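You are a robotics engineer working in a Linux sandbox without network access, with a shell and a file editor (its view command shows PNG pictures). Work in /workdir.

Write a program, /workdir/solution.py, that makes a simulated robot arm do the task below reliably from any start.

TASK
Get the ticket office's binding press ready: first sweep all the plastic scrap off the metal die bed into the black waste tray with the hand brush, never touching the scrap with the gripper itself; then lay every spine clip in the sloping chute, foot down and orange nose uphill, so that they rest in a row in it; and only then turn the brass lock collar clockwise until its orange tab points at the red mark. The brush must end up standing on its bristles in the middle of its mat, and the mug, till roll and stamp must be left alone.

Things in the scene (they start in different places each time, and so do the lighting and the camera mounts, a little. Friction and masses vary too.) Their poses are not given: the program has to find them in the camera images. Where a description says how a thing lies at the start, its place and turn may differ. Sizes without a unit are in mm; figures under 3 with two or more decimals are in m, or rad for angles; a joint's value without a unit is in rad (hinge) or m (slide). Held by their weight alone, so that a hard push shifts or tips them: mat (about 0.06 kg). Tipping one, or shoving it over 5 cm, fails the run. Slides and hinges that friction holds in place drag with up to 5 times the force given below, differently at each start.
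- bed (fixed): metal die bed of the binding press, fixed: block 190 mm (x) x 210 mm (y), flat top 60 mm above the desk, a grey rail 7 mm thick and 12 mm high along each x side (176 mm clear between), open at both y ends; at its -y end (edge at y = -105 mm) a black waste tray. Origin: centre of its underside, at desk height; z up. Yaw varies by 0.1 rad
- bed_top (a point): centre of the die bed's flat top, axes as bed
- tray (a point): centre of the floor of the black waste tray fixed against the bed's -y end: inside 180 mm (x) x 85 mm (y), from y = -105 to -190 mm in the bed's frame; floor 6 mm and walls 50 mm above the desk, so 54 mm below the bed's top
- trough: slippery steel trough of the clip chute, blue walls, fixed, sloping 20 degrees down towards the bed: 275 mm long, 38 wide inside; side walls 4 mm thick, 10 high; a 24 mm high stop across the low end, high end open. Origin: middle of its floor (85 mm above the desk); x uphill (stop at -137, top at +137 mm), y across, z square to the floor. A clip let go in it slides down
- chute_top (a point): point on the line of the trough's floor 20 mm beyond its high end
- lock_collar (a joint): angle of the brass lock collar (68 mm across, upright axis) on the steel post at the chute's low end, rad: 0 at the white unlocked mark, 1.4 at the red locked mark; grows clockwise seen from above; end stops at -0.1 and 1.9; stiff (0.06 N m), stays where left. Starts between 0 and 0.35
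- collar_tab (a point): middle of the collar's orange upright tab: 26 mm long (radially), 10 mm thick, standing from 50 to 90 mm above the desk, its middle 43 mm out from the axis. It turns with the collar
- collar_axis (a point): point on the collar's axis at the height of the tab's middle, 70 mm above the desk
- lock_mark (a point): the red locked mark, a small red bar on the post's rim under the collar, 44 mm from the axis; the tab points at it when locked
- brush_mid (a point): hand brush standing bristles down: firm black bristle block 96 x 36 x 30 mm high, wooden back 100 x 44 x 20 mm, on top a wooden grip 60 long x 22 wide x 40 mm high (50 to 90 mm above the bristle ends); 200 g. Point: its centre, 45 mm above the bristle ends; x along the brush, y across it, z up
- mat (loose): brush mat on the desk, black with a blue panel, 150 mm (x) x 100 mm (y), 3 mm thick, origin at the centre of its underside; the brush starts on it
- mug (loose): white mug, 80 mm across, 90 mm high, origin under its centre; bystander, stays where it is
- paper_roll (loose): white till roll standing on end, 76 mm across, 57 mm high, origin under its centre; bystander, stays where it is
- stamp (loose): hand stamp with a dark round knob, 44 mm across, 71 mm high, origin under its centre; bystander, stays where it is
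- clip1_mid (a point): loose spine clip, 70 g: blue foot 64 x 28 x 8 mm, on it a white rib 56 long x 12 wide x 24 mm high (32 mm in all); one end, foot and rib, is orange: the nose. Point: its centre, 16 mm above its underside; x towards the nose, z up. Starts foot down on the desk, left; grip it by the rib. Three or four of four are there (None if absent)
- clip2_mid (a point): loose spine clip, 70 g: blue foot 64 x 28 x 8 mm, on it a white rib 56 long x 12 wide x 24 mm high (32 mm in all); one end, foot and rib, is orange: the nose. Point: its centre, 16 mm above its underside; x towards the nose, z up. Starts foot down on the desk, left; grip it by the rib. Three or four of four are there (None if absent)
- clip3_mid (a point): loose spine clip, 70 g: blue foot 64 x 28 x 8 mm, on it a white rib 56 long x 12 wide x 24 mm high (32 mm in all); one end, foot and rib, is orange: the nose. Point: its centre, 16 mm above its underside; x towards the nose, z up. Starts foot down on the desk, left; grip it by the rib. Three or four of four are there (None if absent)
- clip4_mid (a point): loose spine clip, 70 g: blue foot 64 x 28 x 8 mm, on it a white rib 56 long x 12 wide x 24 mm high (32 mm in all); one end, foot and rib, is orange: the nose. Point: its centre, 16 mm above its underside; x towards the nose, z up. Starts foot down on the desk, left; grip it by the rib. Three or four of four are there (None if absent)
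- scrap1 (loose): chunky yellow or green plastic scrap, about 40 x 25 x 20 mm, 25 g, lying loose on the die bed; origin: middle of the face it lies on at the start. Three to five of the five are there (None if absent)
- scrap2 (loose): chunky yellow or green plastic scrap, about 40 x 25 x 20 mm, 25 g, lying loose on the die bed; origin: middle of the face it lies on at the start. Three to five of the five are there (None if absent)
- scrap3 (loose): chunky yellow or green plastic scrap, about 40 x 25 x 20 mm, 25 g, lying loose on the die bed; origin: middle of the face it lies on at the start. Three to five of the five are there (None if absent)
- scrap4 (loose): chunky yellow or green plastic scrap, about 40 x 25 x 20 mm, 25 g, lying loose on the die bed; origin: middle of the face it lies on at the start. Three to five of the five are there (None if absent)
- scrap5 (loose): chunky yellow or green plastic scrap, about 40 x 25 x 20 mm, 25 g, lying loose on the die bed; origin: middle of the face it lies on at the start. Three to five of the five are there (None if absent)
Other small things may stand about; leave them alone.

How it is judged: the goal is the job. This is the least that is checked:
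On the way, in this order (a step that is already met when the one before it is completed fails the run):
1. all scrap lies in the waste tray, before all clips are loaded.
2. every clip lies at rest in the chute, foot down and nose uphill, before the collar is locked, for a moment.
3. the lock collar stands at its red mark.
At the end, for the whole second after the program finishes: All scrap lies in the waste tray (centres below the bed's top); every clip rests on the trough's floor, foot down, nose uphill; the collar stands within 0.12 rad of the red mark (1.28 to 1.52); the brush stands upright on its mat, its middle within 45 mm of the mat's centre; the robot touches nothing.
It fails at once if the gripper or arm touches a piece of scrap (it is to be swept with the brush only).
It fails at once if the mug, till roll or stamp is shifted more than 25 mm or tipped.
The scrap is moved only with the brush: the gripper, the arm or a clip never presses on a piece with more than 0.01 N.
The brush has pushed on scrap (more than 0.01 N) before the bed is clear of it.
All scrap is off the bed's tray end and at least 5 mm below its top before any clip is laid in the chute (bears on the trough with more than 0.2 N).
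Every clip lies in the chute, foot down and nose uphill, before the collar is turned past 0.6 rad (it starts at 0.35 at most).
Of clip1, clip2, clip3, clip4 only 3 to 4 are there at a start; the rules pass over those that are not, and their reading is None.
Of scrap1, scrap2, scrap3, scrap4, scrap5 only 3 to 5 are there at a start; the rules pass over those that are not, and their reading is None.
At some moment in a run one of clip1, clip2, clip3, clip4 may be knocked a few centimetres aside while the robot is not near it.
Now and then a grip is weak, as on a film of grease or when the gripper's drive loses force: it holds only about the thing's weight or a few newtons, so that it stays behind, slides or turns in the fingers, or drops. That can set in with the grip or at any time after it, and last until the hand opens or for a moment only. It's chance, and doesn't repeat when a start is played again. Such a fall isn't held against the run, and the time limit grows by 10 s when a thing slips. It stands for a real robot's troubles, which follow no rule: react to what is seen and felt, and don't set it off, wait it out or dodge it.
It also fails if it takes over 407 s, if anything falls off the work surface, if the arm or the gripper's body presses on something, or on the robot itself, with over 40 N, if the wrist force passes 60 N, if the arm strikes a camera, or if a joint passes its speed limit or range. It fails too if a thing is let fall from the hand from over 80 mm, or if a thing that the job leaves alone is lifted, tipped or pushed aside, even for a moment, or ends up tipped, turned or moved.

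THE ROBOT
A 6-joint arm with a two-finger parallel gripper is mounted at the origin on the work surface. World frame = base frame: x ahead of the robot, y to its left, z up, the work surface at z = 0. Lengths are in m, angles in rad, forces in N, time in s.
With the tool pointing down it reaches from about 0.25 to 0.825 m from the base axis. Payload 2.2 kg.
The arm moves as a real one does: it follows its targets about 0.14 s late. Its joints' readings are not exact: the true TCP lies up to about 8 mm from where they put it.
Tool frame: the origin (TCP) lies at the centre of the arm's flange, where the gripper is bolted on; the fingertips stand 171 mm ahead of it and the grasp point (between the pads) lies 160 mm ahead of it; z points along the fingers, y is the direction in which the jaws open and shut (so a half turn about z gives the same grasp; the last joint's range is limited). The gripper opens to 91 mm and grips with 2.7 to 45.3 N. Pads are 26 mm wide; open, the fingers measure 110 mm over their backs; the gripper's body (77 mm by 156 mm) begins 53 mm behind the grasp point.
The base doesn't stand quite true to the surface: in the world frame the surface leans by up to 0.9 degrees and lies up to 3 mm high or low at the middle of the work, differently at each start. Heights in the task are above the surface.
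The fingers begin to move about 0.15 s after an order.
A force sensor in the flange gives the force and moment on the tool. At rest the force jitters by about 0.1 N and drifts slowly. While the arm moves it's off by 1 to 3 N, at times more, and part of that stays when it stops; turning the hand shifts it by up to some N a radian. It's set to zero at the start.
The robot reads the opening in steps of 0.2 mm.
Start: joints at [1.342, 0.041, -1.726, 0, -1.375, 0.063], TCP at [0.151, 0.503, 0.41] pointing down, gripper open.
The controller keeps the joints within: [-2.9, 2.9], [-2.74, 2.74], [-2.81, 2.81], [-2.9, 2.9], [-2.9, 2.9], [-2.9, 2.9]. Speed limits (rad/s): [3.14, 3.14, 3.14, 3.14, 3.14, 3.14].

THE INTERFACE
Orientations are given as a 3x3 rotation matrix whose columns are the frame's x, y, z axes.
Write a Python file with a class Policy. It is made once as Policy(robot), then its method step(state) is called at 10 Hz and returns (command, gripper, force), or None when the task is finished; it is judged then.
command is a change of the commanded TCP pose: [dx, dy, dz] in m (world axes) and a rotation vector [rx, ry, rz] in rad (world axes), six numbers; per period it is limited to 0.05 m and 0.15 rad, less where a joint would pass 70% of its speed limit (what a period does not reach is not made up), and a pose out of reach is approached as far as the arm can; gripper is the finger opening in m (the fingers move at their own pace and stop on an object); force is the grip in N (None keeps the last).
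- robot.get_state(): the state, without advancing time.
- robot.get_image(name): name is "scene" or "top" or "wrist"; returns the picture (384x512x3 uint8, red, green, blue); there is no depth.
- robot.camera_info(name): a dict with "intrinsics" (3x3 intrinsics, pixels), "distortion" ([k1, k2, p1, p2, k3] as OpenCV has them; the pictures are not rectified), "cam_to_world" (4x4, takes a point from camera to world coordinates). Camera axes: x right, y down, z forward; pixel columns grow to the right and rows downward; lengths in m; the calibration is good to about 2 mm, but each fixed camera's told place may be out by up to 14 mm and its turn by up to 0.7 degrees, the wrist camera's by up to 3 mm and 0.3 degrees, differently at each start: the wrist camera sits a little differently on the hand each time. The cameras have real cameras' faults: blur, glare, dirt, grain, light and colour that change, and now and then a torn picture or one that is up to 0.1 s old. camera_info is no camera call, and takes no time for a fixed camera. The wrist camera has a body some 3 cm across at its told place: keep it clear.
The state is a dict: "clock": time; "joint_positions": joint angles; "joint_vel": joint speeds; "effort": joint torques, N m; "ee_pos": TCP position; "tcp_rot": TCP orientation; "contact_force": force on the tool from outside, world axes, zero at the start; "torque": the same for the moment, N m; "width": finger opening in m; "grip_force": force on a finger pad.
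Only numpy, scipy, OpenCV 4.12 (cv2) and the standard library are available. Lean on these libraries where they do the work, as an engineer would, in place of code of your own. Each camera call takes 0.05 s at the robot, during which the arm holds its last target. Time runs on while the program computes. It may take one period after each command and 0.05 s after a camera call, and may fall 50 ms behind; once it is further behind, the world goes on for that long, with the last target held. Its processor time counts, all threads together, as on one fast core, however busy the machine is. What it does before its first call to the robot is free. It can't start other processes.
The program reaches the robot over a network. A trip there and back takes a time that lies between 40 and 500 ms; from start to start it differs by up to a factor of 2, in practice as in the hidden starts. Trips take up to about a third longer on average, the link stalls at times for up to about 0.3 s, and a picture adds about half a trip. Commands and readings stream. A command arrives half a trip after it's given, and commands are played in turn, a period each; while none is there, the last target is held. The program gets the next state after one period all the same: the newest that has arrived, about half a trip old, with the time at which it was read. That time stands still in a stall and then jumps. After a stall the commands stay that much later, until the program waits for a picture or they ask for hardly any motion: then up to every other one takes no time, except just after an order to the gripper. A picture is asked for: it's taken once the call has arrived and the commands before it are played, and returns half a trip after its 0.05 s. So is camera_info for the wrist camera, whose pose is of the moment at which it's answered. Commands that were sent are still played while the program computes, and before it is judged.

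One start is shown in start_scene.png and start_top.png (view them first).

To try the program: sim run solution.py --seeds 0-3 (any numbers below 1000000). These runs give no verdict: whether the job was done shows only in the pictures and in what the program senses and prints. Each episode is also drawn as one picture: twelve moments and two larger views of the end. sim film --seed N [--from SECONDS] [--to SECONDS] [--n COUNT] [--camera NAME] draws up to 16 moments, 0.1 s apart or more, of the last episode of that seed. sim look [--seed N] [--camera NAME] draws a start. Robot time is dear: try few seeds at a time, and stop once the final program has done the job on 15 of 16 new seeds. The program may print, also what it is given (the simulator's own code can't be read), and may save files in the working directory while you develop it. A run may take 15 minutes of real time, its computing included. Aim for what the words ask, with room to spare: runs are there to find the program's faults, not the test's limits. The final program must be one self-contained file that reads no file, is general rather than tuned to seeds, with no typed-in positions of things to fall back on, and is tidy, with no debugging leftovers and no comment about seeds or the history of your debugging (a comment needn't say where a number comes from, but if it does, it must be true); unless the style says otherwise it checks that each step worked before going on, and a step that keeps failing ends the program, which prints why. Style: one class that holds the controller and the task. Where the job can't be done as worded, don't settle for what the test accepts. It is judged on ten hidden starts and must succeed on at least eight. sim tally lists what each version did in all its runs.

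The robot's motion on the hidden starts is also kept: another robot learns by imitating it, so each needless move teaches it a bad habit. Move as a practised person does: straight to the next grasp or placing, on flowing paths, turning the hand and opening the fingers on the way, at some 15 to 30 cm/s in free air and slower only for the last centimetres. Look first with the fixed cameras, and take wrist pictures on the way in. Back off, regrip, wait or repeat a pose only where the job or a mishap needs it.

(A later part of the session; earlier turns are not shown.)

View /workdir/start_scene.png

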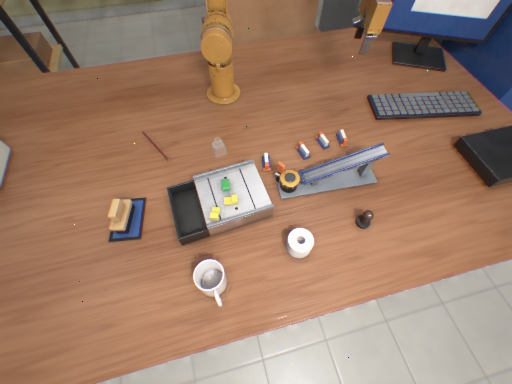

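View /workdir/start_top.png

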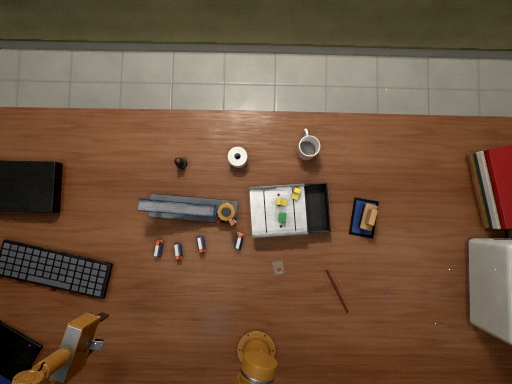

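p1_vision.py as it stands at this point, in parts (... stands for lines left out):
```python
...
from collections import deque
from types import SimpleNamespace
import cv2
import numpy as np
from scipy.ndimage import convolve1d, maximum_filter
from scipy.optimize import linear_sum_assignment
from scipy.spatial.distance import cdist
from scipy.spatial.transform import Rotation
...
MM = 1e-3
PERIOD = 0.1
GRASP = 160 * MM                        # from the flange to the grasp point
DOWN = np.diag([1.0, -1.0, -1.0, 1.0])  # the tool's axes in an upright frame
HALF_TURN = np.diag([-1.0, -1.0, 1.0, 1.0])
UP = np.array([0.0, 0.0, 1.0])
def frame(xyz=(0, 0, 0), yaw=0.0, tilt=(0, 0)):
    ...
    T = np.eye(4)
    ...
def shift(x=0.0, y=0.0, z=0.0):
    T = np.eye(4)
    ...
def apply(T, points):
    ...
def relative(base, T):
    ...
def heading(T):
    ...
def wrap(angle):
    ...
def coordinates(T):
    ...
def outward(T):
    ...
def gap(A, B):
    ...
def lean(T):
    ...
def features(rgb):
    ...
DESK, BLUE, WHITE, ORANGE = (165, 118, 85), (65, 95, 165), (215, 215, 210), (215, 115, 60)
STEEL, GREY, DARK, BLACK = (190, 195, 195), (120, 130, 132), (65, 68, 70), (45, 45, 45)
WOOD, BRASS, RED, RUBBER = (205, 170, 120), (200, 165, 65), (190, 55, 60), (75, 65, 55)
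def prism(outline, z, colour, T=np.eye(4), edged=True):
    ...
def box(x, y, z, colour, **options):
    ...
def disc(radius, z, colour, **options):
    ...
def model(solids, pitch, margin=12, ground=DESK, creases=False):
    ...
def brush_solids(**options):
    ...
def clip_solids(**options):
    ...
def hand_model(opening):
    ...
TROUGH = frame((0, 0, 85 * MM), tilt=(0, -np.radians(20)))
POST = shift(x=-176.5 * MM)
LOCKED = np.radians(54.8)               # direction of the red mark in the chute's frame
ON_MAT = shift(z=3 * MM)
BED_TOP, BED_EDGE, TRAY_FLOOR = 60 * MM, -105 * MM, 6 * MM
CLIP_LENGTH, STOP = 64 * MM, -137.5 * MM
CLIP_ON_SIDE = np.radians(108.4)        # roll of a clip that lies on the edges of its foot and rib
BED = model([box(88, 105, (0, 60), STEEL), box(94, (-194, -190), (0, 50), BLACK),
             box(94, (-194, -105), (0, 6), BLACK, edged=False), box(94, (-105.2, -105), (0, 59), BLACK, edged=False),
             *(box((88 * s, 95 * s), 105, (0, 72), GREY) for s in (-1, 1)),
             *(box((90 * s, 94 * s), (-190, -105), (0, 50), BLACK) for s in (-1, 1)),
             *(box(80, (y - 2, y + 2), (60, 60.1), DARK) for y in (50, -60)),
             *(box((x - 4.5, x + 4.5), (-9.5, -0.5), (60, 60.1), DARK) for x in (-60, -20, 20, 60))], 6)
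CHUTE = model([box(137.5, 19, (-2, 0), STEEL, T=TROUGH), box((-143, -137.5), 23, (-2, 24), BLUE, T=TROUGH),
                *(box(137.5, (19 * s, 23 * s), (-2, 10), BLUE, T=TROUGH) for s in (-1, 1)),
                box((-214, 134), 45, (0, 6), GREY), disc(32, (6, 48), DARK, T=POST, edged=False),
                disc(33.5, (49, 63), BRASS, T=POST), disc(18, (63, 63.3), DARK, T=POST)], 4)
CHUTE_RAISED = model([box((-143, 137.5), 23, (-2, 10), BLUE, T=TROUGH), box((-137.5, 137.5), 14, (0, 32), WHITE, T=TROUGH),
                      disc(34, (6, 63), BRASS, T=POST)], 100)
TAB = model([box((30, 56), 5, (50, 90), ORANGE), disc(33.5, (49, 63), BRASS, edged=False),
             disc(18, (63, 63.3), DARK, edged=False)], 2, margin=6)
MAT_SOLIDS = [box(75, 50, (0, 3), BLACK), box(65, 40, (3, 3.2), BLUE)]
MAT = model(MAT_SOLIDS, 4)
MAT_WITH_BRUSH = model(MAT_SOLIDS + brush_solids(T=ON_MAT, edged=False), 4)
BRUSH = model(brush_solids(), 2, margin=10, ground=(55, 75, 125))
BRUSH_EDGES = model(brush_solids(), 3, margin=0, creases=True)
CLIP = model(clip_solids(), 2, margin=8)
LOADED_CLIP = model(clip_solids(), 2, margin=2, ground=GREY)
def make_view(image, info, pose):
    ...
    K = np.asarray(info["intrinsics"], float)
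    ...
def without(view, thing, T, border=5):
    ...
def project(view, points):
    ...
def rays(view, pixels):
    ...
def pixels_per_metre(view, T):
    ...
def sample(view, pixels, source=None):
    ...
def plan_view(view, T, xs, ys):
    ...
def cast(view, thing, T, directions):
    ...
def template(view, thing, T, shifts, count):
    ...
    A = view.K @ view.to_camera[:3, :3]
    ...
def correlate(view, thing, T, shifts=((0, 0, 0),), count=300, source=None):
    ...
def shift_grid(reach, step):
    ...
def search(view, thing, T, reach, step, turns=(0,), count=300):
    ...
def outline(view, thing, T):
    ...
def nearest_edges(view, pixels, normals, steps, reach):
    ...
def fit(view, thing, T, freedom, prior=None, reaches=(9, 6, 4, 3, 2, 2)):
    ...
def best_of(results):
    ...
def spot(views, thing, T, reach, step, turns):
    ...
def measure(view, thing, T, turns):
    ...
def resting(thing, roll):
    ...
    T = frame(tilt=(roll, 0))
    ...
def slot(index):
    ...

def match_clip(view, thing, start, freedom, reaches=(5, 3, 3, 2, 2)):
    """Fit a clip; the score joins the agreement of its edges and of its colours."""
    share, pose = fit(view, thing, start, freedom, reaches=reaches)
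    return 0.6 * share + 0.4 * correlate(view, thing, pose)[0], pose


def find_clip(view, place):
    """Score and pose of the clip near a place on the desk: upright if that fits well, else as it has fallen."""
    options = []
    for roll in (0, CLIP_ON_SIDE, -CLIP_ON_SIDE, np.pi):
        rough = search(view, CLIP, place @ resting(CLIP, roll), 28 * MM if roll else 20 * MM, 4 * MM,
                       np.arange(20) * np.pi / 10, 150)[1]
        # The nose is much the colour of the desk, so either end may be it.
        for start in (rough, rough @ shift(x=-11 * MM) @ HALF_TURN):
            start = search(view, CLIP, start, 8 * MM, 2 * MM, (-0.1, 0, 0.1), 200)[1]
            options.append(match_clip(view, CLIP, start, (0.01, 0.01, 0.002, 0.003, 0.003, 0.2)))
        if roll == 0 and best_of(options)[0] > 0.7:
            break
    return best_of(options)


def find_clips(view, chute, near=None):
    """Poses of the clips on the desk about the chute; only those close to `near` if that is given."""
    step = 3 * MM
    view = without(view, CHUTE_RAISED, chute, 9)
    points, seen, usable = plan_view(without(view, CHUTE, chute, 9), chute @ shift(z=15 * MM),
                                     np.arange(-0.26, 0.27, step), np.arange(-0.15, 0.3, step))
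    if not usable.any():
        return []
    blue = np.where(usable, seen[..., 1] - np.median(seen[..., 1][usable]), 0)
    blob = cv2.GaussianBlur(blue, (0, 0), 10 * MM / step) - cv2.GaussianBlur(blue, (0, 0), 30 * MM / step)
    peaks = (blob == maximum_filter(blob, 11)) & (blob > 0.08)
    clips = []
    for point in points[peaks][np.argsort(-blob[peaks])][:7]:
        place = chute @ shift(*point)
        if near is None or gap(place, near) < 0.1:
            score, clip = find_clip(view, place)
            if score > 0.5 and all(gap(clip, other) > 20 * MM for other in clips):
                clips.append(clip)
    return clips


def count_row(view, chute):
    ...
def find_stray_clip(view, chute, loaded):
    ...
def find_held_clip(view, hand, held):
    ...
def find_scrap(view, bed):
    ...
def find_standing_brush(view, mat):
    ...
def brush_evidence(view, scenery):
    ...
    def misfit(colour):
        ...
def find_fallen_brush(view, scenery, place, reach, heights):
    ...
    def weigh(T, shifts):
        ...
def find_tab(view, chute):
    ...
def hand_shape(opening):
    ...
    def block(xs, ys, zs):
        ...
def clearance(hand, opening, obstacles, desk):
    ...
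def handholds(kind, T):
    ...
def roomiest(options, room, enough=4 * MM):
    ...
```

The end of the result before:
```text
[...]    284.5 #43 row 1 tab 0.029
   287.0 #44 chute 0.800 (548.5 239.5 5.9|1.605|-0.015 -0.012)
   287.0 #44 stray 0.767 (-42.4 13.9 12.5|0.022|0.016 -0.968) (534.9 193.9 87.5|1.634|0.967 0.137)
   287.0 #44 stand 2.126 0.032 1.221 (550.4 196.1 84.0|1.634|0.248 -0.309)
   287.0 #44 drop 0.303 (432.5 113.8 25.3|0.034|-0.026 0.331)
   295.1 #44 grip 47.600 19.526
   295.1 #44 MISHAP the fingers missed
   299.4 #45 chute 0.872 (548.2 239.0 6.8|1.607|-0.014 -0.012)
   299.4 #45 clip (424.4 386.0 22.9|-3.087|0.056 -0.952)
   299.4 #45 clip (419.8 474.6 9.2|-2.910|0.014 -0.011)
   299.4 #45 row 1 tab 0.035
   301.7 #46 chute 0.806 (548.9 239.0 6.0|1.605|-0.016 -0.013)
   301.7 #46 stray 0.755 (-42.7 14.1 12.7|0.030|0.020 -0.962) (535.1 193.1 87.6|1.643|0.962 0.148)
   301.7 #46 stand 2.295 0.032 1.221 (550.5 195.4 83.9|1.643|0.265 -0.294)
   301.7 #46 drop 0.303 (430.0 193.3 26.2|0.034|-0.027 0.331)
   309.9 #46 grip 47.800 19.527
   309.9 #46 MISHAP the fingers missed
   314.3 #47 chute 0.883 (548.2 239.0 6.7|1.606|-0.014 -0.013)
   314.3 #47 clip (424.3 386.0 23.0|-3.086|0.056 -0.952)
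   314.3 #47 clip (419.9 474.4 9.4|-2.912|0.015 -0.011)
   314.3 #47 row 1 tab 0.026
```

```bash
cd /workdir; cat devlib.py rep.py; python3 - <<'E'
import pickle,cv2,numpy as np
r=pickle.load(open('data/run_14.pkl','rb'))
ims=[cv2.resize(r['pics'][i][1][...,::-1],None,fx=1.4,fy=1.4) for i in (3,7,8,11,13,14)]
cv2.imwrite('pics/t.png',np.vstack([np.hstack(ims[i:i+2]) for i in (0,2,4)]))
E
```

View /workdir/pics/t.png

```text
import pickle,glob,time,numpy as np,cv2
exec(open('/workdir/p1_vision.py').read())
np.set_printoptions(precision=3,suppress=True,linewidth=170)
def overlay(v,ms,s=2):
    im=cv2.resize(v.rgb,None,fx=s,fy=s,interpolation=cv2.INTER_CUBIC)
    im[cv2.resize(v.valid,None,fx=s,fy=s)==0]//=2
    for m,T in ms:
        l,n,st=outline(v,m,T)
        for p in project(v,apply(T,l)): cv2.circle(im,tuple(((p+.5)*s-.5).round().astype(int).tolist()),s//2,(255,0,255),-1)
    return im
def grid(ims,n,name):
    ims=list(ims)+[ims[0]*0]*(-len(ims)%n)
    cv2.imwrite('/workdir/pics/'+name+'.png',np.vstack([np.hstack(ims[i:i+n]) for i in range(0,len(ims),n)])[...,::-1])
def show(T): return '(%.1f %.1f %.1f | yaw %.3f | lean %.3f %.3f)'%(*T[:3,3]*1e3,heading(T),T[0,2],T[1,2])
def getview(r,i):
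    n,im,st,k=r['pics'][i]; T=shift(*st['ee_pos']);T[:3,:3]=st['tcp_rot']
    return without(make_view(im,r['info']['wrist'],T@r['mount']),hand_model(st['width']),T),T@shift(z=GRASP)@DOWN
def noted(r,word): return [(k,o[3],t) for t,k,o in r['notes'] if o and t.split()[2]==word]
from devlib import *
import sys
s=sys.argv[1]; r=pickle.load(open(f'data/run_{s}.pkl','rb'))
if len(sys.argv)<3:
    for t,k,o in r['notes']: print('  ',t)
ims=[]
for i,(n,im,st,k) in enumerate(r['pics']):
    os_=[o for t,k,o in r['notes'] if k==i and o]
    if os_:
        v=make_view(im,r['info']['wrist'],os_[0][0]); v.valid=np.unpackbits(os_[0][1]).reshape(384,512)
        im=cv2.resize(overlay(v,[(globals()[o[2]],o[3]) for o in os_],2),(512,384),interpolation=cv2.INTER_AREA)
    im=im.copy(); cv2.putText(im,'#%d %.1f'%(i,st['clock']),(3,378),0,.6,(0,255,0),2); ims.append(im)
grid(ims,4 if len(ims)<=20 else 5,'run_'+s)
```

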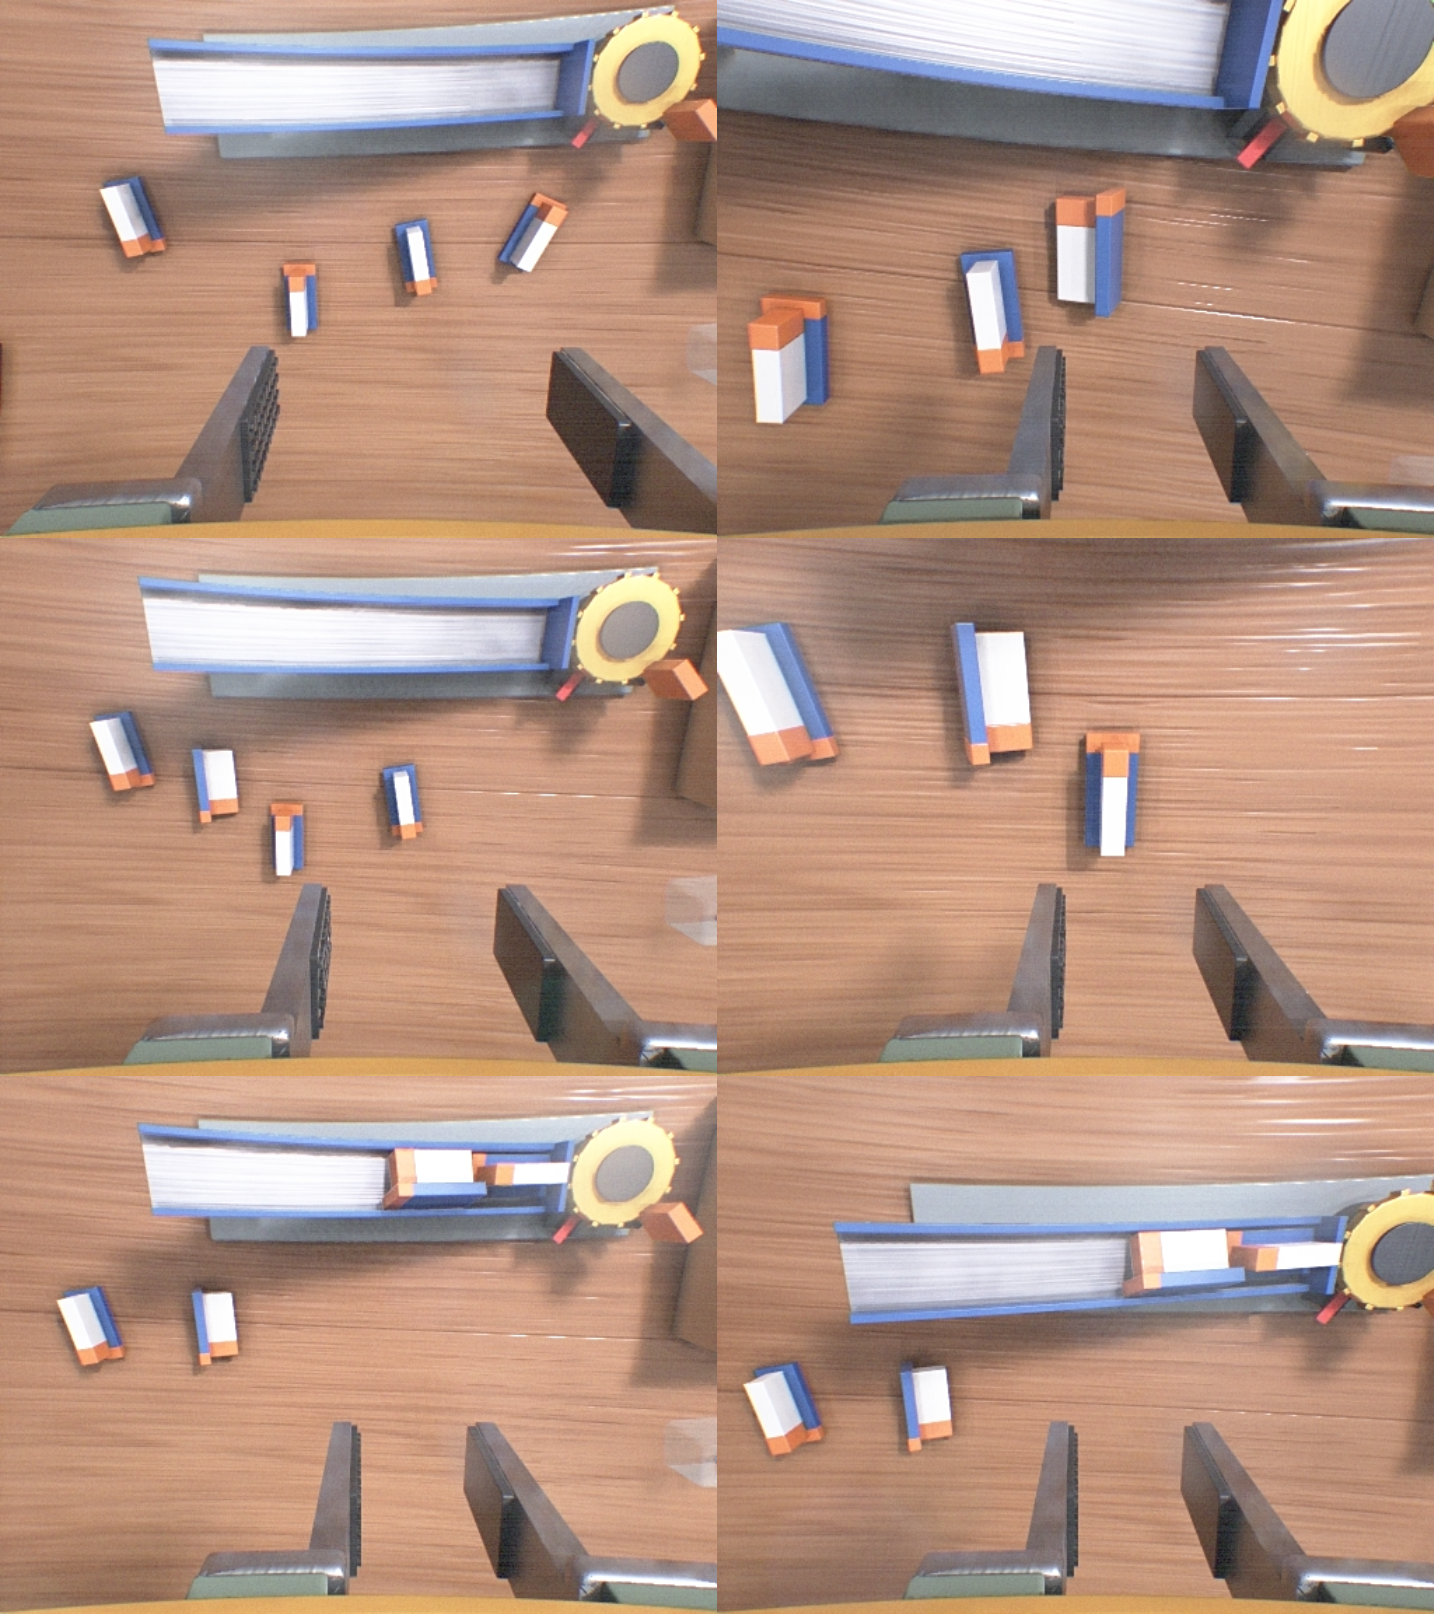

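```bash
cd /workdir; cat > t20.py <<'E'
from devlib import *
import re
rows=[]
for f in sorted(glob.glob('data/run_*.pkl')):
    r=pickle.load(open(f,'rb'))
    ch=noted(r,'chute')
    if not ch: continue
    idx=sorted({k for k,T,t in ch}|{k for k,T,t in noted(r,'near')})
    if '14' in f: idx=idx[:9]
    for i in idx:
        chute=[T for k,T,t in ch if k<=i][-1]
        view,_=getview(r,i); step=3*MM
        view = without(view, CHUTE_RAISED, chute, 9)
        points, seen, usable = plan_view(without(view, CHUTE, chute, 9), chute @ shift(z=15 * MM), np.arange(-0.26, 0.27, step), np.arange(-0.15, 0.3, step))
        blue = np.where(usable, seen[..., 1] - np.median(seen[..., 1][usable]), 0)
        blob = cv2.GaussianBlur(blue, (0, 0), 10 * MM / step) - cv2.GaussianBlur(blue, (0, 0), 30 * MM / step)
        peaks = (blob == maximum_filter(blob, 11)) & (blob > 0.08)
        for point,b in zip(points[peaks],blob[peaks]):
            s,c=find_clip(view,chute@shift(*point))
            vis=sample(view,project(view,apply(c,CLIP.points))[None])[1].mean()
            if s>.35: print(f[9:-4],i,'blob %.2f score %.2f corr %.2f vis %.2f lean %.2f'%(b,s,correlate(view,CLIP,c)[0],vis,lean(c)),(relative(chute,c)[:3,3]*1e3).round())
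E
python3 t20.py | sort -k6 -n | awk 'NR<=70'
```

```text
0 15 blob 0.16 score 0.39 corr 0.47 vis 0.69 lean 1.89 [   6. -151.   16.]
0 6 blob 0.13 score 0.67 corr 0.55 vis 1.00 lean 3.13 [135. 111.  32.]
0 6 blob 0.19 score 0.74 corr 0.74 vis 1.00 lean 0.01 [ 30. 133.  -0.]
0 6 blob 0.28 score 0.80 corr 0.82 vis 1.00 lean 0.01 [-64. 135.   1.]
0 6 blob 0.34 score 0.86 corr 0.87 vis 1.00 lean 0.01 [-172.  132.    1.]
Traceback (most recent call last):
  File "/workdir/t20.py", line 5, in <module>
    r=pickle.load(open(f,'rb'))
EOFError: Ran out of input
```

```bash
cd /workdir; ls -la data/run_* ; sed -i "s/    r=pickle.load(open(f,'rb'))/    try: r=pickle.load(open(f,'rb')); r['mount']\n    except Exception: continue/" t20.py; python3 t20.py > t20.out; wc -l t20.out; sort -k6 -n t20.out | awk 'NR<=70'
```

```text
-rw-r--r-- 1 agent agent 11241256 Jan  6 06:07 data/run_0.pkl
-rw-r--r-- 1 agent agent 11218970 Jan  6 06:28 data/run_1.pkl
-rw-r--r-- 1 agent agent  5205498 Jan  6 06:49 data/run_10.pkl
-rw-r--r-- 1 agent agent 10427159 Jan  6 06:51 data/run_100.pkl
-rw-r--r-- 1 agent agent 13027973 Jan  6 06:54 data/run_11.pkl
-rw-r--r-- 1 agent agent  3697228 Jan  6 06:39 data/run_12.pkl
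-rw-r--r-- 1 agent agent  3701360 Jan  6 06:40 data/run_13.pkl
-rw-r--r-- 1 agent agent 32825693 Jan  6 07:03 data/run_14.pkl
-rw-r--r-- 1 agent agent 11209417 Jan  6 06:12 data/run_2.pkl
-rw-r--r-- 1 agent agent 10038108 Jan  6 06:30 data/run_3.pkl
-rw-r--r-- 1 agent agent 11224644 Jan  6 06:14 data/run_4.pkl
-rw-r--r-- 1 agent agent 11836696 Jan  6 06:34 data/run_5.pkl
-rw-r--r-- 1 agent agent 12404068 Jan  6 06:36 data/run_6.pkl
-rw-r--r-- 1 agent agent  6495186 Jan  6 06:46 data/run_7.pkl
-rw-r--r-- 1 agent agent  5065110 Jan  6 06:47 data/run_8.pkl
-rw-r--r-- 1 agent agent  3700378 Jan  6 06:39 data/run_9.pkl
111 t20.out
100 14 blob 0.20 score 0.36 corr 0.54 vis 0.68 lean 3.13 [-190. -104.   32.]
11 10 blob 0.09 score 0.36 corr 0.45 vis 0.83 lean 0.01 [-142.  269.    0.]
11 10 blob 0.10 score 0.36 corr 0.45 vis 0.83 lean 0.01 [-142.  269.    1.]
14 6 blob 0.09 score 0.38 corr 0.45 vis 0.59 lean 3.13 [45. 23. 31.]
0 15 blob 0.16 score 0.39 corr 0.47 vis 0.69 lean 1.89 [   6. -151.   16.]
100 15 blob 0.15 score 0.39 corr 0.63 vis 0.57 lean 1.90 [-207. -107.   16.]
14 13 blob 0.15 score 0.39 corr 0.47 vis 0.71 lean 1.88 [-255.    4.   16.]
2 16 blob 0.18 score 0.39 corr 0.55 vis 0.66 lean 3.13 [   3. -105.   32.]
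4 16 blob 0.23 score 0.39 corr 0.54 vis 0.71 lean 0.01 [-102. -154.    0.]
100 15 blob 0.17 score 0.42 corr 0.68 vis 0.72 lean 1.89 [-271.  162.   16.]
100 13 blob 0.11 score 0.45 corr 0.36 vis 0.24 lean 3.13 [   8. -104.   32.]
2 15 blob 0.09 score 0.46 corr 0.25 vis 0.21 lean 1.90 [-210.  -15.   15.]
100 14 blob 0.14 score 0.50 corr 0.58 vis 0.96 lean 3.13 [-276.  145.   32.]
2 16 blob 0.09 score 0.50 corr 0.41 vis 0.28 lean 1.90 [-209.  -17.   15.]
5 8 blob 0.25 score 0.61 corr 0.63 vis 1.00 lean 0.01 [ -4. 120.  -1.]
14 6 blob 0.09 score 0.65 corr 0.62 vis 0.49 lean 3.13 [106.  30.  31.]
14 3 blob 0.10 score 0.66 corr 0.65 vis 0.50 lean 3.13 [106.  30.  31.]
0 6 blob 0.13 score 0.67 corr 0.55 vis 1.00 lean 3.13 [135. 111.  32.]
100 7 blob 0.21 score 0.69 corr 0.64 vis 1.00 lean 0.01 [ -2. 205.  -1.]
6 13 blob 0.28 score 0.69 corr 0.79 vis 1.00 lean 0.01 [116. 226.  -0.]
6 9 blob 0.23 score 0.69 corr 0.70 vis 0.95 lean 0.02 [ 16. 214.  -1.]
11 9 blob 0.26 score 0.71 corr 0.65 vis 1.00 lean 0.01 [-30.  61.   0.]
6 7 blob 0.35 score 0.72 corr 0.85 vis 0.93 lean 0.01 [-38. 110.   0.]
14 11 blob 0.33 score 0.73 corr 0.84 vis 1.00 lean 1.88 [151. 120.  17.]
0 6 blob 0.19 score 0.74 corr 0.74 vis 1.00 lean 0.01 [ 30. 133.  -0.]
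100 9 blob 0.17 score 0.74 corr 0.70 vis 0.58 lean 0.01 [ -1. 206.   0.]
6 6 blob 0.26 score 0.74 corr 0.73 vis 0.99 lean 0.02 [ 18. 213.   0.]
6 9 blob 0.30 score 0.74 corr 0.86 vis 1.00 lean 0.01 [-37. 113.   1.]
6 9 blob 0.31 score 0.74 corr 0.84 vis 1.00 lean 0.01 [116. 224.  -2.]
5 11 blob 0.30 score 0.76 corr 0.74 vis 1.00 lean 0.01 [ -4. 121.   1.]
6 6 blob 0.31 score 0.77 corr 0.80 vis 1.00 lean 0.01 [118. 224.  -1.]
14 13 blob 0.34 score 0.78 corr 0.84 vis 1.00 lean 1.88 [151. 118.  16.]
5 10 blob 0.29 score 0.78 corr 0.75 vis 1.00 lean 0.01 [ -6. 122.   1.]
6 6 blob 0.29 score 0.78 corr 0.84 vis 1.00 lean 0.01 [-36. 113.   0.]
11 10 blob 0.29 score 0.79 corr 0.68 vis 1.00 lean 0.01 [-29.  59.   1.]
14 8 blob 0.30 score 0.79 corr 0.84 vis 1.00 lean 1.88 [152. 119.  16.]
0 6 blob 0.28 score 0.80 corr 0.82 vis 1.00 lean 0.01 [-64. 135.   1.]
14 14 blob 0.35 score 0.80 corr 0.84 vis 1.00 lean 1.88 [152. 118.  17.]
6 7 blob 0.39 score 0.81 corr 0.81 vis 0.68 lean 0.02 [ 15. 210.   0.]
14 4 blob 0.37 score 0.82 corr 0.90 vis 1.00 lean 0.01 [-135.  116.    2.]
4 6 blob 0.31 score 0.82 corr 0.81 vis 1.00 lean 0.01 [-56. 115.   1.]
6 11 blob 0.28 score 0.82 corr 0.85 vis 1.00 lean 0.02 [ 17. 213.   1.]
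100 7 blob 0.28 score 0.83 corr 0.76 vis 1.00 lean 0.01 [-57. 138.  -0.]
11 3 blob 0.32 score 0.83 corr 0.75 vis 1.00 lean 0.01 [-156.  130.   -0.]
2 6 blob 0.34 score 0.83 corr 0.80 vis 1.00 lean 0.01 [-12. 173.   1.]
5 11 blob 0.37 score 0.83 corr 0.86 vis 1.00 lean 0.01 [-100.  126.    1.]
5 13 blob 0.37 score 0.83 corr 0.87 vis 1.00 lean 0.01 [ -4. 123.   2.]
5 8 blob 0.37 score 0.83 corr 0.86 vis 1.00 lean 0.01 [-173.  110.    1.]
100 6 blob 0.27 score 0.84 corr 0.78 vis 1.00 lean 0.01 [ -0. 205.   0.]
100 9 blob 0.30 score 0.84 corr 0.80 vis 1.00 lean 0.01 [-56. 139.   0.]
11 14 blob 0.33 score 0.84 corr 0.79 vis 1.00 lean 1.90 [-4. 95. 16.]
14 11 blob 0.36 score 0.84 corr 0.88 vis 1.00 lean 0.01 [ 76. 172.   1.]
4 14 blob 0.26 score 0.84 corr 0.80 vis 1.00 lean 0.01 [-53. 120.   1.]
5 7 blob 0.37 score 0.84 corr 0.81 vis 1.00 lean 0.01 [-98. 127.   1.]
5 8 blob 0.32 score 0.84 corr 0.80 vis 1.00 lean 0.01 [-100.  125.    1.]
6 6 blob 0.38 score 0.84 corr 0.86 vis 1.00 lean 0.01 [-209.  140.    0.]
100 11 blob 0.26 score 0.85 corr 0.79 vis 1.00 lean 0.01 [ -1. 206.   1.]
100 7 blob 0.31 score 0.85 corr 0.80 vis 1.00 lean 0.01 [-146.  148.    1.]
14 3 blob 0.37 score 0.85 corr 0.87 vis 1.00 lean 0.01 [-133.  118.    1.]
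14 9 blob 0.31 score 0.85 corr 0.85 vis 1.00 lean 1.88 [150. 118.  16.]
2 6 blob 0.35 score 0.85 corr 0.84 vis 1.00 lean 0.01 [-93. 124.   1.]
4 6 blob 0.34 score 0.85 corr 0.82 vis 1.00 lean 0.01 [-134.  136.   -0.]
6 11 blob 0.25 score 0.85 corr 0.81 vis 1.00 lean 0.01 [116. 224.  -0.]
0 6 blob 0.34 score 0.86 corr 0.87 vis 1.00 lean 0.01 [-172.  132.    1.]
11 12 blob 0.29 score 0.86 corr 0.87 vis 1.00 lean 0.01 [178. 140.   0.]
11 16 blob 0.27 score 0.86 corr 0.80 vis 1.00 lean 0.01 [ -6. 119.   0.]
11 5 blob 0.36 score 0.86 corr 0.80 vis 1.00 lean 0.01 [-117.   88.    0.]
14 3 blob 0.36 score 0.86 corr 0.87 vis 1.00 lean 0.01 [-31. 136.   1.]
100 6 blob 0.25 score 0.87 corr 0.75 vis 1.00 lean 0.01 [-55. 139.   0.]
100 6 blob 0.31 score 0.87 corr 0.85 vis 1.00 lean 0.01 [-143.  149.    0.]
```

```bash
cd /workdir; cat > t21.py <<'E'
from devlib import *
ims=[]
for s,i in ((0,6),(5,8),(100,7),(100,14),(14,3),(6,13)):
    r=pickle.load(open(f'data/run_{s}.pkl','rb')); chute=[T for k,T,t in noted(r,'chute') if k<=i][-1]
    v,_=getview(r,i); ims.append(cv2.resize(overlay(v,[(CLIP,c) for c in find_clips(v,chute)]),(768,576),interpolation=cv2.INTER_AREA))
grid(ims,2,'t')
E
python3 t21.py
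```

View /workdir/pics/t.png

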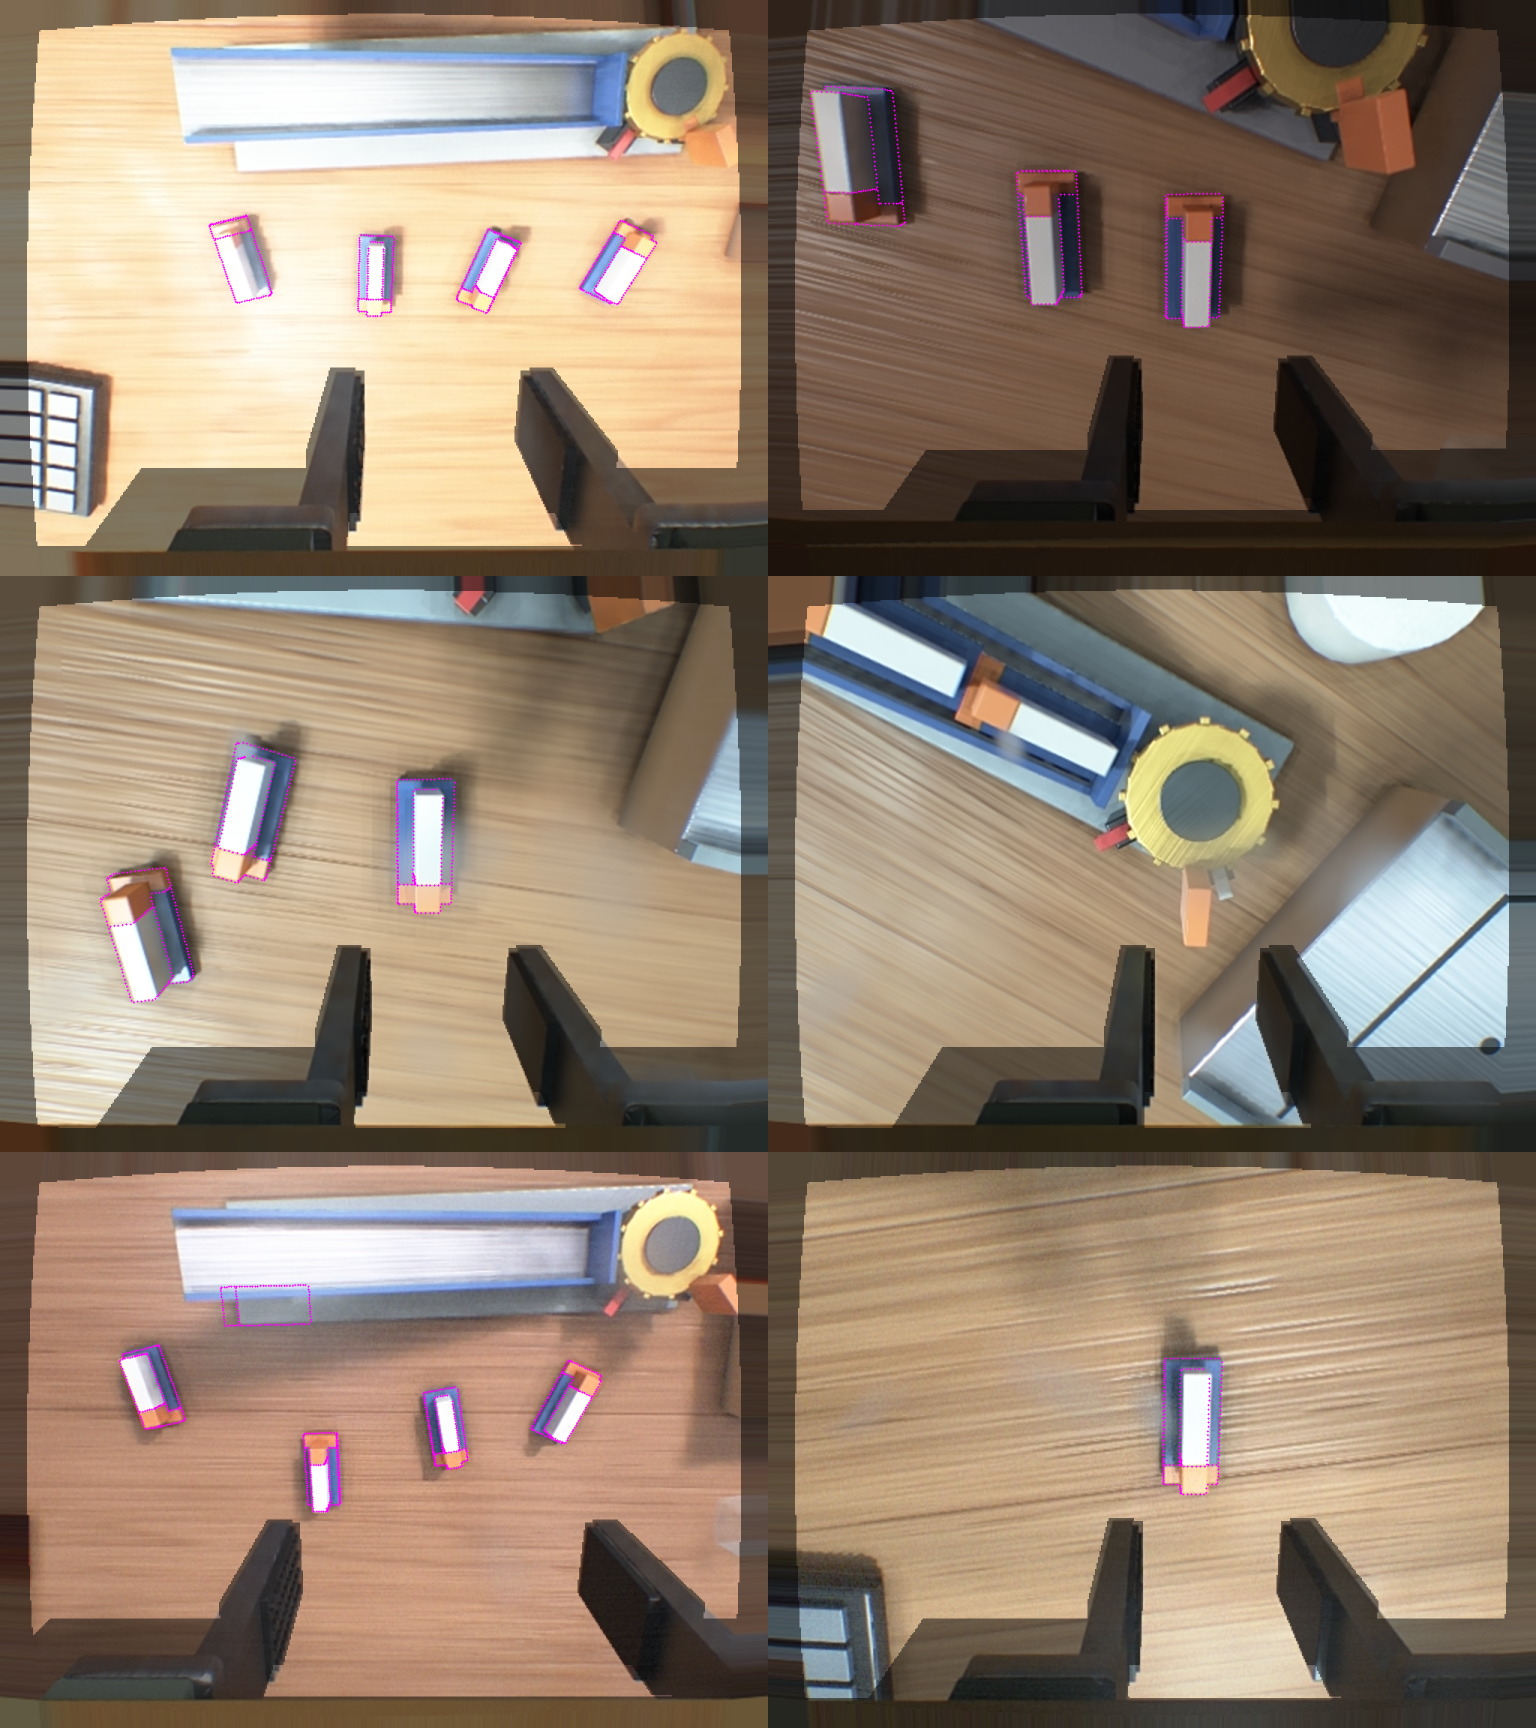

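```bash
cd /workdir; python3 - <<'E'
s=open('p1_vision.py').read()
old=s[s.index("def find_clip(view, place):"):s.index("def find_clips(")]
new='''def find_clip(view, place):
    """Score and pose of the clip near a place on the desk: upright, unless it fits far better on its side."""
    options = []
    for roll in (0, CLIP_ON_SIDE, -CLIP_ON_SIDE):
        rough = search(view, CLIP, place @ resting(CLIP, roll), 28 * MM if roll else 20 * MM, 4 * MM,
                       np.arange(20) * np.pi / 10, 150)[1]
        # The nose is much the colour of the desk, so either end may be it.
        for start in (rough, rough @ shift(x=-11 * MM) @ HALF_TURN):
            start = search(view, CLIP, start, 8 * MM, 2 * MM, (-0.1, 0, 0.1), 200)[1]
            score, clip = match_clip(view, CLIP, start, (0.01, 0.01, 0.002, 0.003, 0.003, 0.2))
            in_sight = sample(view, project(view, apply(clip, CLIP.points))[None])[1].mean()
            options.append((score * min(in_sight / 0.7, 1) - (0.1 if roll else 0), clip))
        if roll == 0 and best_of(options)[0] > 0.7:
            break
    return best_of(options)


'''
s=s.replace(old,new)
open('p1_vision.py','w').write(s)
E
cat > t22.py <<'E'
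from devlib import *
def per(view,place):
    out=[]
    for roll in (0, CLIP_ON_SIDE, -CLIP_ON_SIDE):
        o=[]
        rough = search(view, CLIP, place @ resting(CLIP, roll), 28 * MM if roll else 20 * MM, 4 * MM, np.arange(20) * np.pi / 10, 150)[1]
        for start in (rough, rough @ shift(x=-11 * MM) @ HALF_TURN):
            start = search(view, CLIP, start, 8 * MM, 2 * MM, (-0.1, 0, 0.1), 200)[1]
            score, clip = match_clip(view, CLIP, start, (0.01, 0.01, 0.002, 0.003, 0.003, 0.2))
            in_sight = sample(view, project(view, apply(clip, CLIP.points))[None])[1].mean()
            o.append((score*min(in_sight/.7,1),heading(clip)))
        out.append(sorted(o)[::-1])
    return out
for f in sorted(glob.glob('data/run_*.pkl')):
    try: r=pickle.load(open(f,'rb')); r['mount']
    except Exception: continue
    ch=noted(r,'chute')
    if not ch: continue
    idx=sorted({k for k,T,t in ch}|{k for k,T,t in noted(r,'near')})
    if '14' in f: idx=idx[:9]
    for i in idx:
        chute=[T for k,T,t in ch if k<=i][-1]
        view,_=getview(r,i); step=3*MM
        view = without(view, CHUTE_RAISED, chute, 9)
        points, seen, usable = plan_view(without(view, CHUTE, chute, 9), chute @ shift(z=15 * MM), np.arange(-0.26, 0.27, step), np.arange(-0.15, 0.3, step))
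        blue = np.where(usable, seen[..., 1] - np.median(seen[..., 1][usable]), 0)
        blob = cv2.GaussianBlur(blue, (0, 0), 10 * MM / step) - cv2.GaussianBlur(blue, (0, 0), 30 * MM / step)
        peaks = (blob == maximum_filter(blob, 11)) & (blob > 0.08)
        for point,b in zip(points[peaks],blob[peaks]):
            o=per(view,chute@shift(*point))
            rev=o[0][1][0] if abs(wrap(o[0][0][1]-o[0][1][1]))>2 else 0
            print(f[9:-4],i,'blob %.2f up %.2f rev %.2f side %.2f'%(b,o[0][0][0],rev,max(o[1][0][0],o[2][0][0])),(point[:2]*1e3).round())
E
python3 t22.py > t22.out; sort -k6 -n t22.out | awk '$6>0.3 || $10>0.3' | head -60; echo; awk '$6>0.5{print $6-$8,$0}' t22.out | sort -n | head -8
```

```text
2 16 blob 0.09 up 0.12 rev 0.02 side 0.44 [-248.    3.]
0 15 blob 0.16 up 0.18 rev 0.16 side 0.38 [   4. -135.]
2 15 blob 0.09 up 0.18 rev 0.13 side 0.33 [-248.    3.]
100 6 blob 0.08 up 0.19 rev 0.08 side 0.34 [-260.   75.]
14 6 blob 0.09 up 0.23 rev 0.05 side 0.40 [73. 63.]
100 15 blob 0.15 up 0.25 rev 0.16 side 0.31 [-188.  -99.]
14 13 blob 0.15 up 0.27 rev 0.06 side 0.39 [-260.    0.]
14 9 blob 0.31 up 0.27 rev 0.21 side 0.85 [145. 111.]
2 16 blob 0.15 up 0.29 rev 0.13 side 0.31 [ -89. -120.]
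100 14 blob 0.14 up 0.31 rev 0.12 side 0.33 [-260.  138.]
5 16 blob 0.10 up 0.31 rev 0.08 side 0.22 [ 1. 63.]
11 14 blob 0.33 up 0.33 rev 0.29 side 0.84 [-11.  87.]
4 15 blob 0.08 up 0.33 rev 0.17 side 0.21 [-182.  144.]
11 10 blob 0.09 up 0.36 rev 0.17 side 0.34 [-143.  252.]
11 10 blob 0.10 up 0.36 rev 0.18 side 0.24 [-116.  258.]
100 15 blob 0.17 up 0.37 rev 0.13 side 0.42 [-260.  165.]
14 7 blob 0.42 up 0.39 rev 0.32 side 0.93 [-92. 102.]
4 16 blob 0.23 up 0.39 rev 0.17 side 0.18 [-110. -150.]
14 14 blob 0.35 up 0.40 rev 0.37 side 0.80 [145. 111.]
14 13 blob 0.34 up 0.41 rev 0.36 side 0.78 [142. 111.]
14 11 blob 0.33 up 0.42 rev 0.41 side 0.73 [142. 114.]
14 8 blob 0.30 up 0.42 rev 0.36 side 0.79 [142. 114.]
14 6 blob 0.36 up 0.45 rev 0.44 side 0.87 [-89. 102.]
11 15 blob 0.42 up 0.46 rev 0.41 side 0.88 [-17.  90.]
100 9 blob 0.17 up 0.61 rev 0.25 side 0.37 [-17. 222.]
5 8 blob 0.25 up 0.61 rev 0.40 side 0.50 [ -8. 105.]
0 6 blob 0.13 up 0.64 rev 0.46 side 0.45 [133. 117.]
11 6 blob 0.44 up 0.65 rev 0.52 side 0.49 [-26. 165.]
100 7 blob 0.21 up 0.69 rev 0.40 side 0.42 [-14. 207.]
6 13 blob 0.28 up 0.69 rev 0.58 side 0.40 [118. 207.]
6 9 blob 0.23 up 0.69 rev 0.50 side 0.45 [  7. 216.]
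11 9 blob 0.26 up 0.71 rev 0.56 side 0.49 [-38.  63.]
6 7 blob 0.35 up 0.72 rev 0.54 side 0.65 [-44.  96.]
0 6 blob 0.19 up 0.74 rev 0.67 side 0.39 [ 31. 117.]
6 6 blob 0.26 up 0.74 rev 0.52 side 0.54 [  7. 216.]
6 9 blob 0.30 up 0.74 rev 0.58 side 0.36 [-29. 102.]
6 9 blob 0.31 up 0.74 rev 0.52 side 0.44 [106. 213.]
5 11 blob 0.30 up 0.76 rev 0.53 side 0.47 [ -5. 108.]
6 6 blob 0.31 up 0.77 rev 0.63 side 0.44 [109. 207.]
5 10 blob 0.29 up 0.78 rev 0.52 side 0.43 [ -8. 111.]
6 6 blob 0.29 up 0.78 rev 0.61 side 0.48 [-29.  99.]
11 10 blob 0.29 up 0.79 rev 0.63 side 0.35 [-41.  66.]
6 7 blob 0.39 up 0.79 rev 0.61 side 0.45 [ -2. 210.]
0 6 blob 0.28 up 0.80 rev 0.65 side 0.53 [-59. 126.]
14 4 blob 0.17 up 0.82 rev 0.13 side 0.28 [ 55. 156.]
14 4 blob 0.37 up 0.82 rev 0.65 side 0.38 [-128.  123.]
4 6 blob 0.31 up 0.82 rev 0.58 side 0.57 [-50. 123.]
6 11 blob 0.28 up 0.82 rev 0.61 side 0.38 [ 16. 225.]
100 7 blob 0.28 up 0.83 rev 0.62 side 0.43 [-68. 123.]
11 3 blob 0.32 up 0.83 rev 0.49 side 0.43 [-149.  114.]
2 6 blob 0.34 up 0.83 rev 0.54 side 0.45 [ 82. 210.]
2 6 blob 0.34 up 0.83 rev 0.65 side 0.46 [ -8. 183.]
5 11 blob 0.37 up 0.83 rev 0.64 side 0.43 [-101.  138.]
5 13 blob 0.37 up 0.83 rev 0.64 side 0.41 [  4. 111.]
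5 8 blob 0.37 up 0.83 rev 0.62 side 0.39 [-173.  120.]
100 6 blob 0.27 up 0.84 rev 0.66 side 0.43 [ -8. 216.]
100 9 blob 0.30 up 0.84 rev 0.63 side 0.41 [-56. 120.]
14 11 blob 0.36 up 0.84 rev 0.66 side 0.50 [ 79. 183.]
4 14 blob 0.26 up 0.84 rev 0.67 side 0.46 [-50. 129.]
5 7 blob 0.37 up 0.84 rev 0.56 side 0.51 [-95. 138.]

0.07 0 6 blob 0.19 up 0.74 rev 0.67 side 0.39 [ 31. 117.]
0.11 6 13 blob 0.28 up 0.69 rev 0.58 side 0.40 [118. 207.]
0.13 11 6 blob 0.44 up 0.65 rev 0.52 side 0.49 [-26. 165.]
0.13 14 8 blob 0.36 up 0.88 rev 0.75 side 0.50 [-26. 120.]
0.14 14 3 blob 0.36 up 0.86 rev 0.72 side 0.49 [-26. 120.]
0.14 6 6 blob 0.31 up 0.77 rev 0.63 side 0.44 [109. 207.]
0.15 0 6 blob 0.28 up 0.80 rev 0.65 side 0.53 [-59. 126.]
0.15 11 9 blob 0.26 up 0.71 rev 0.56 side 0.49 [-38.  63.]
```

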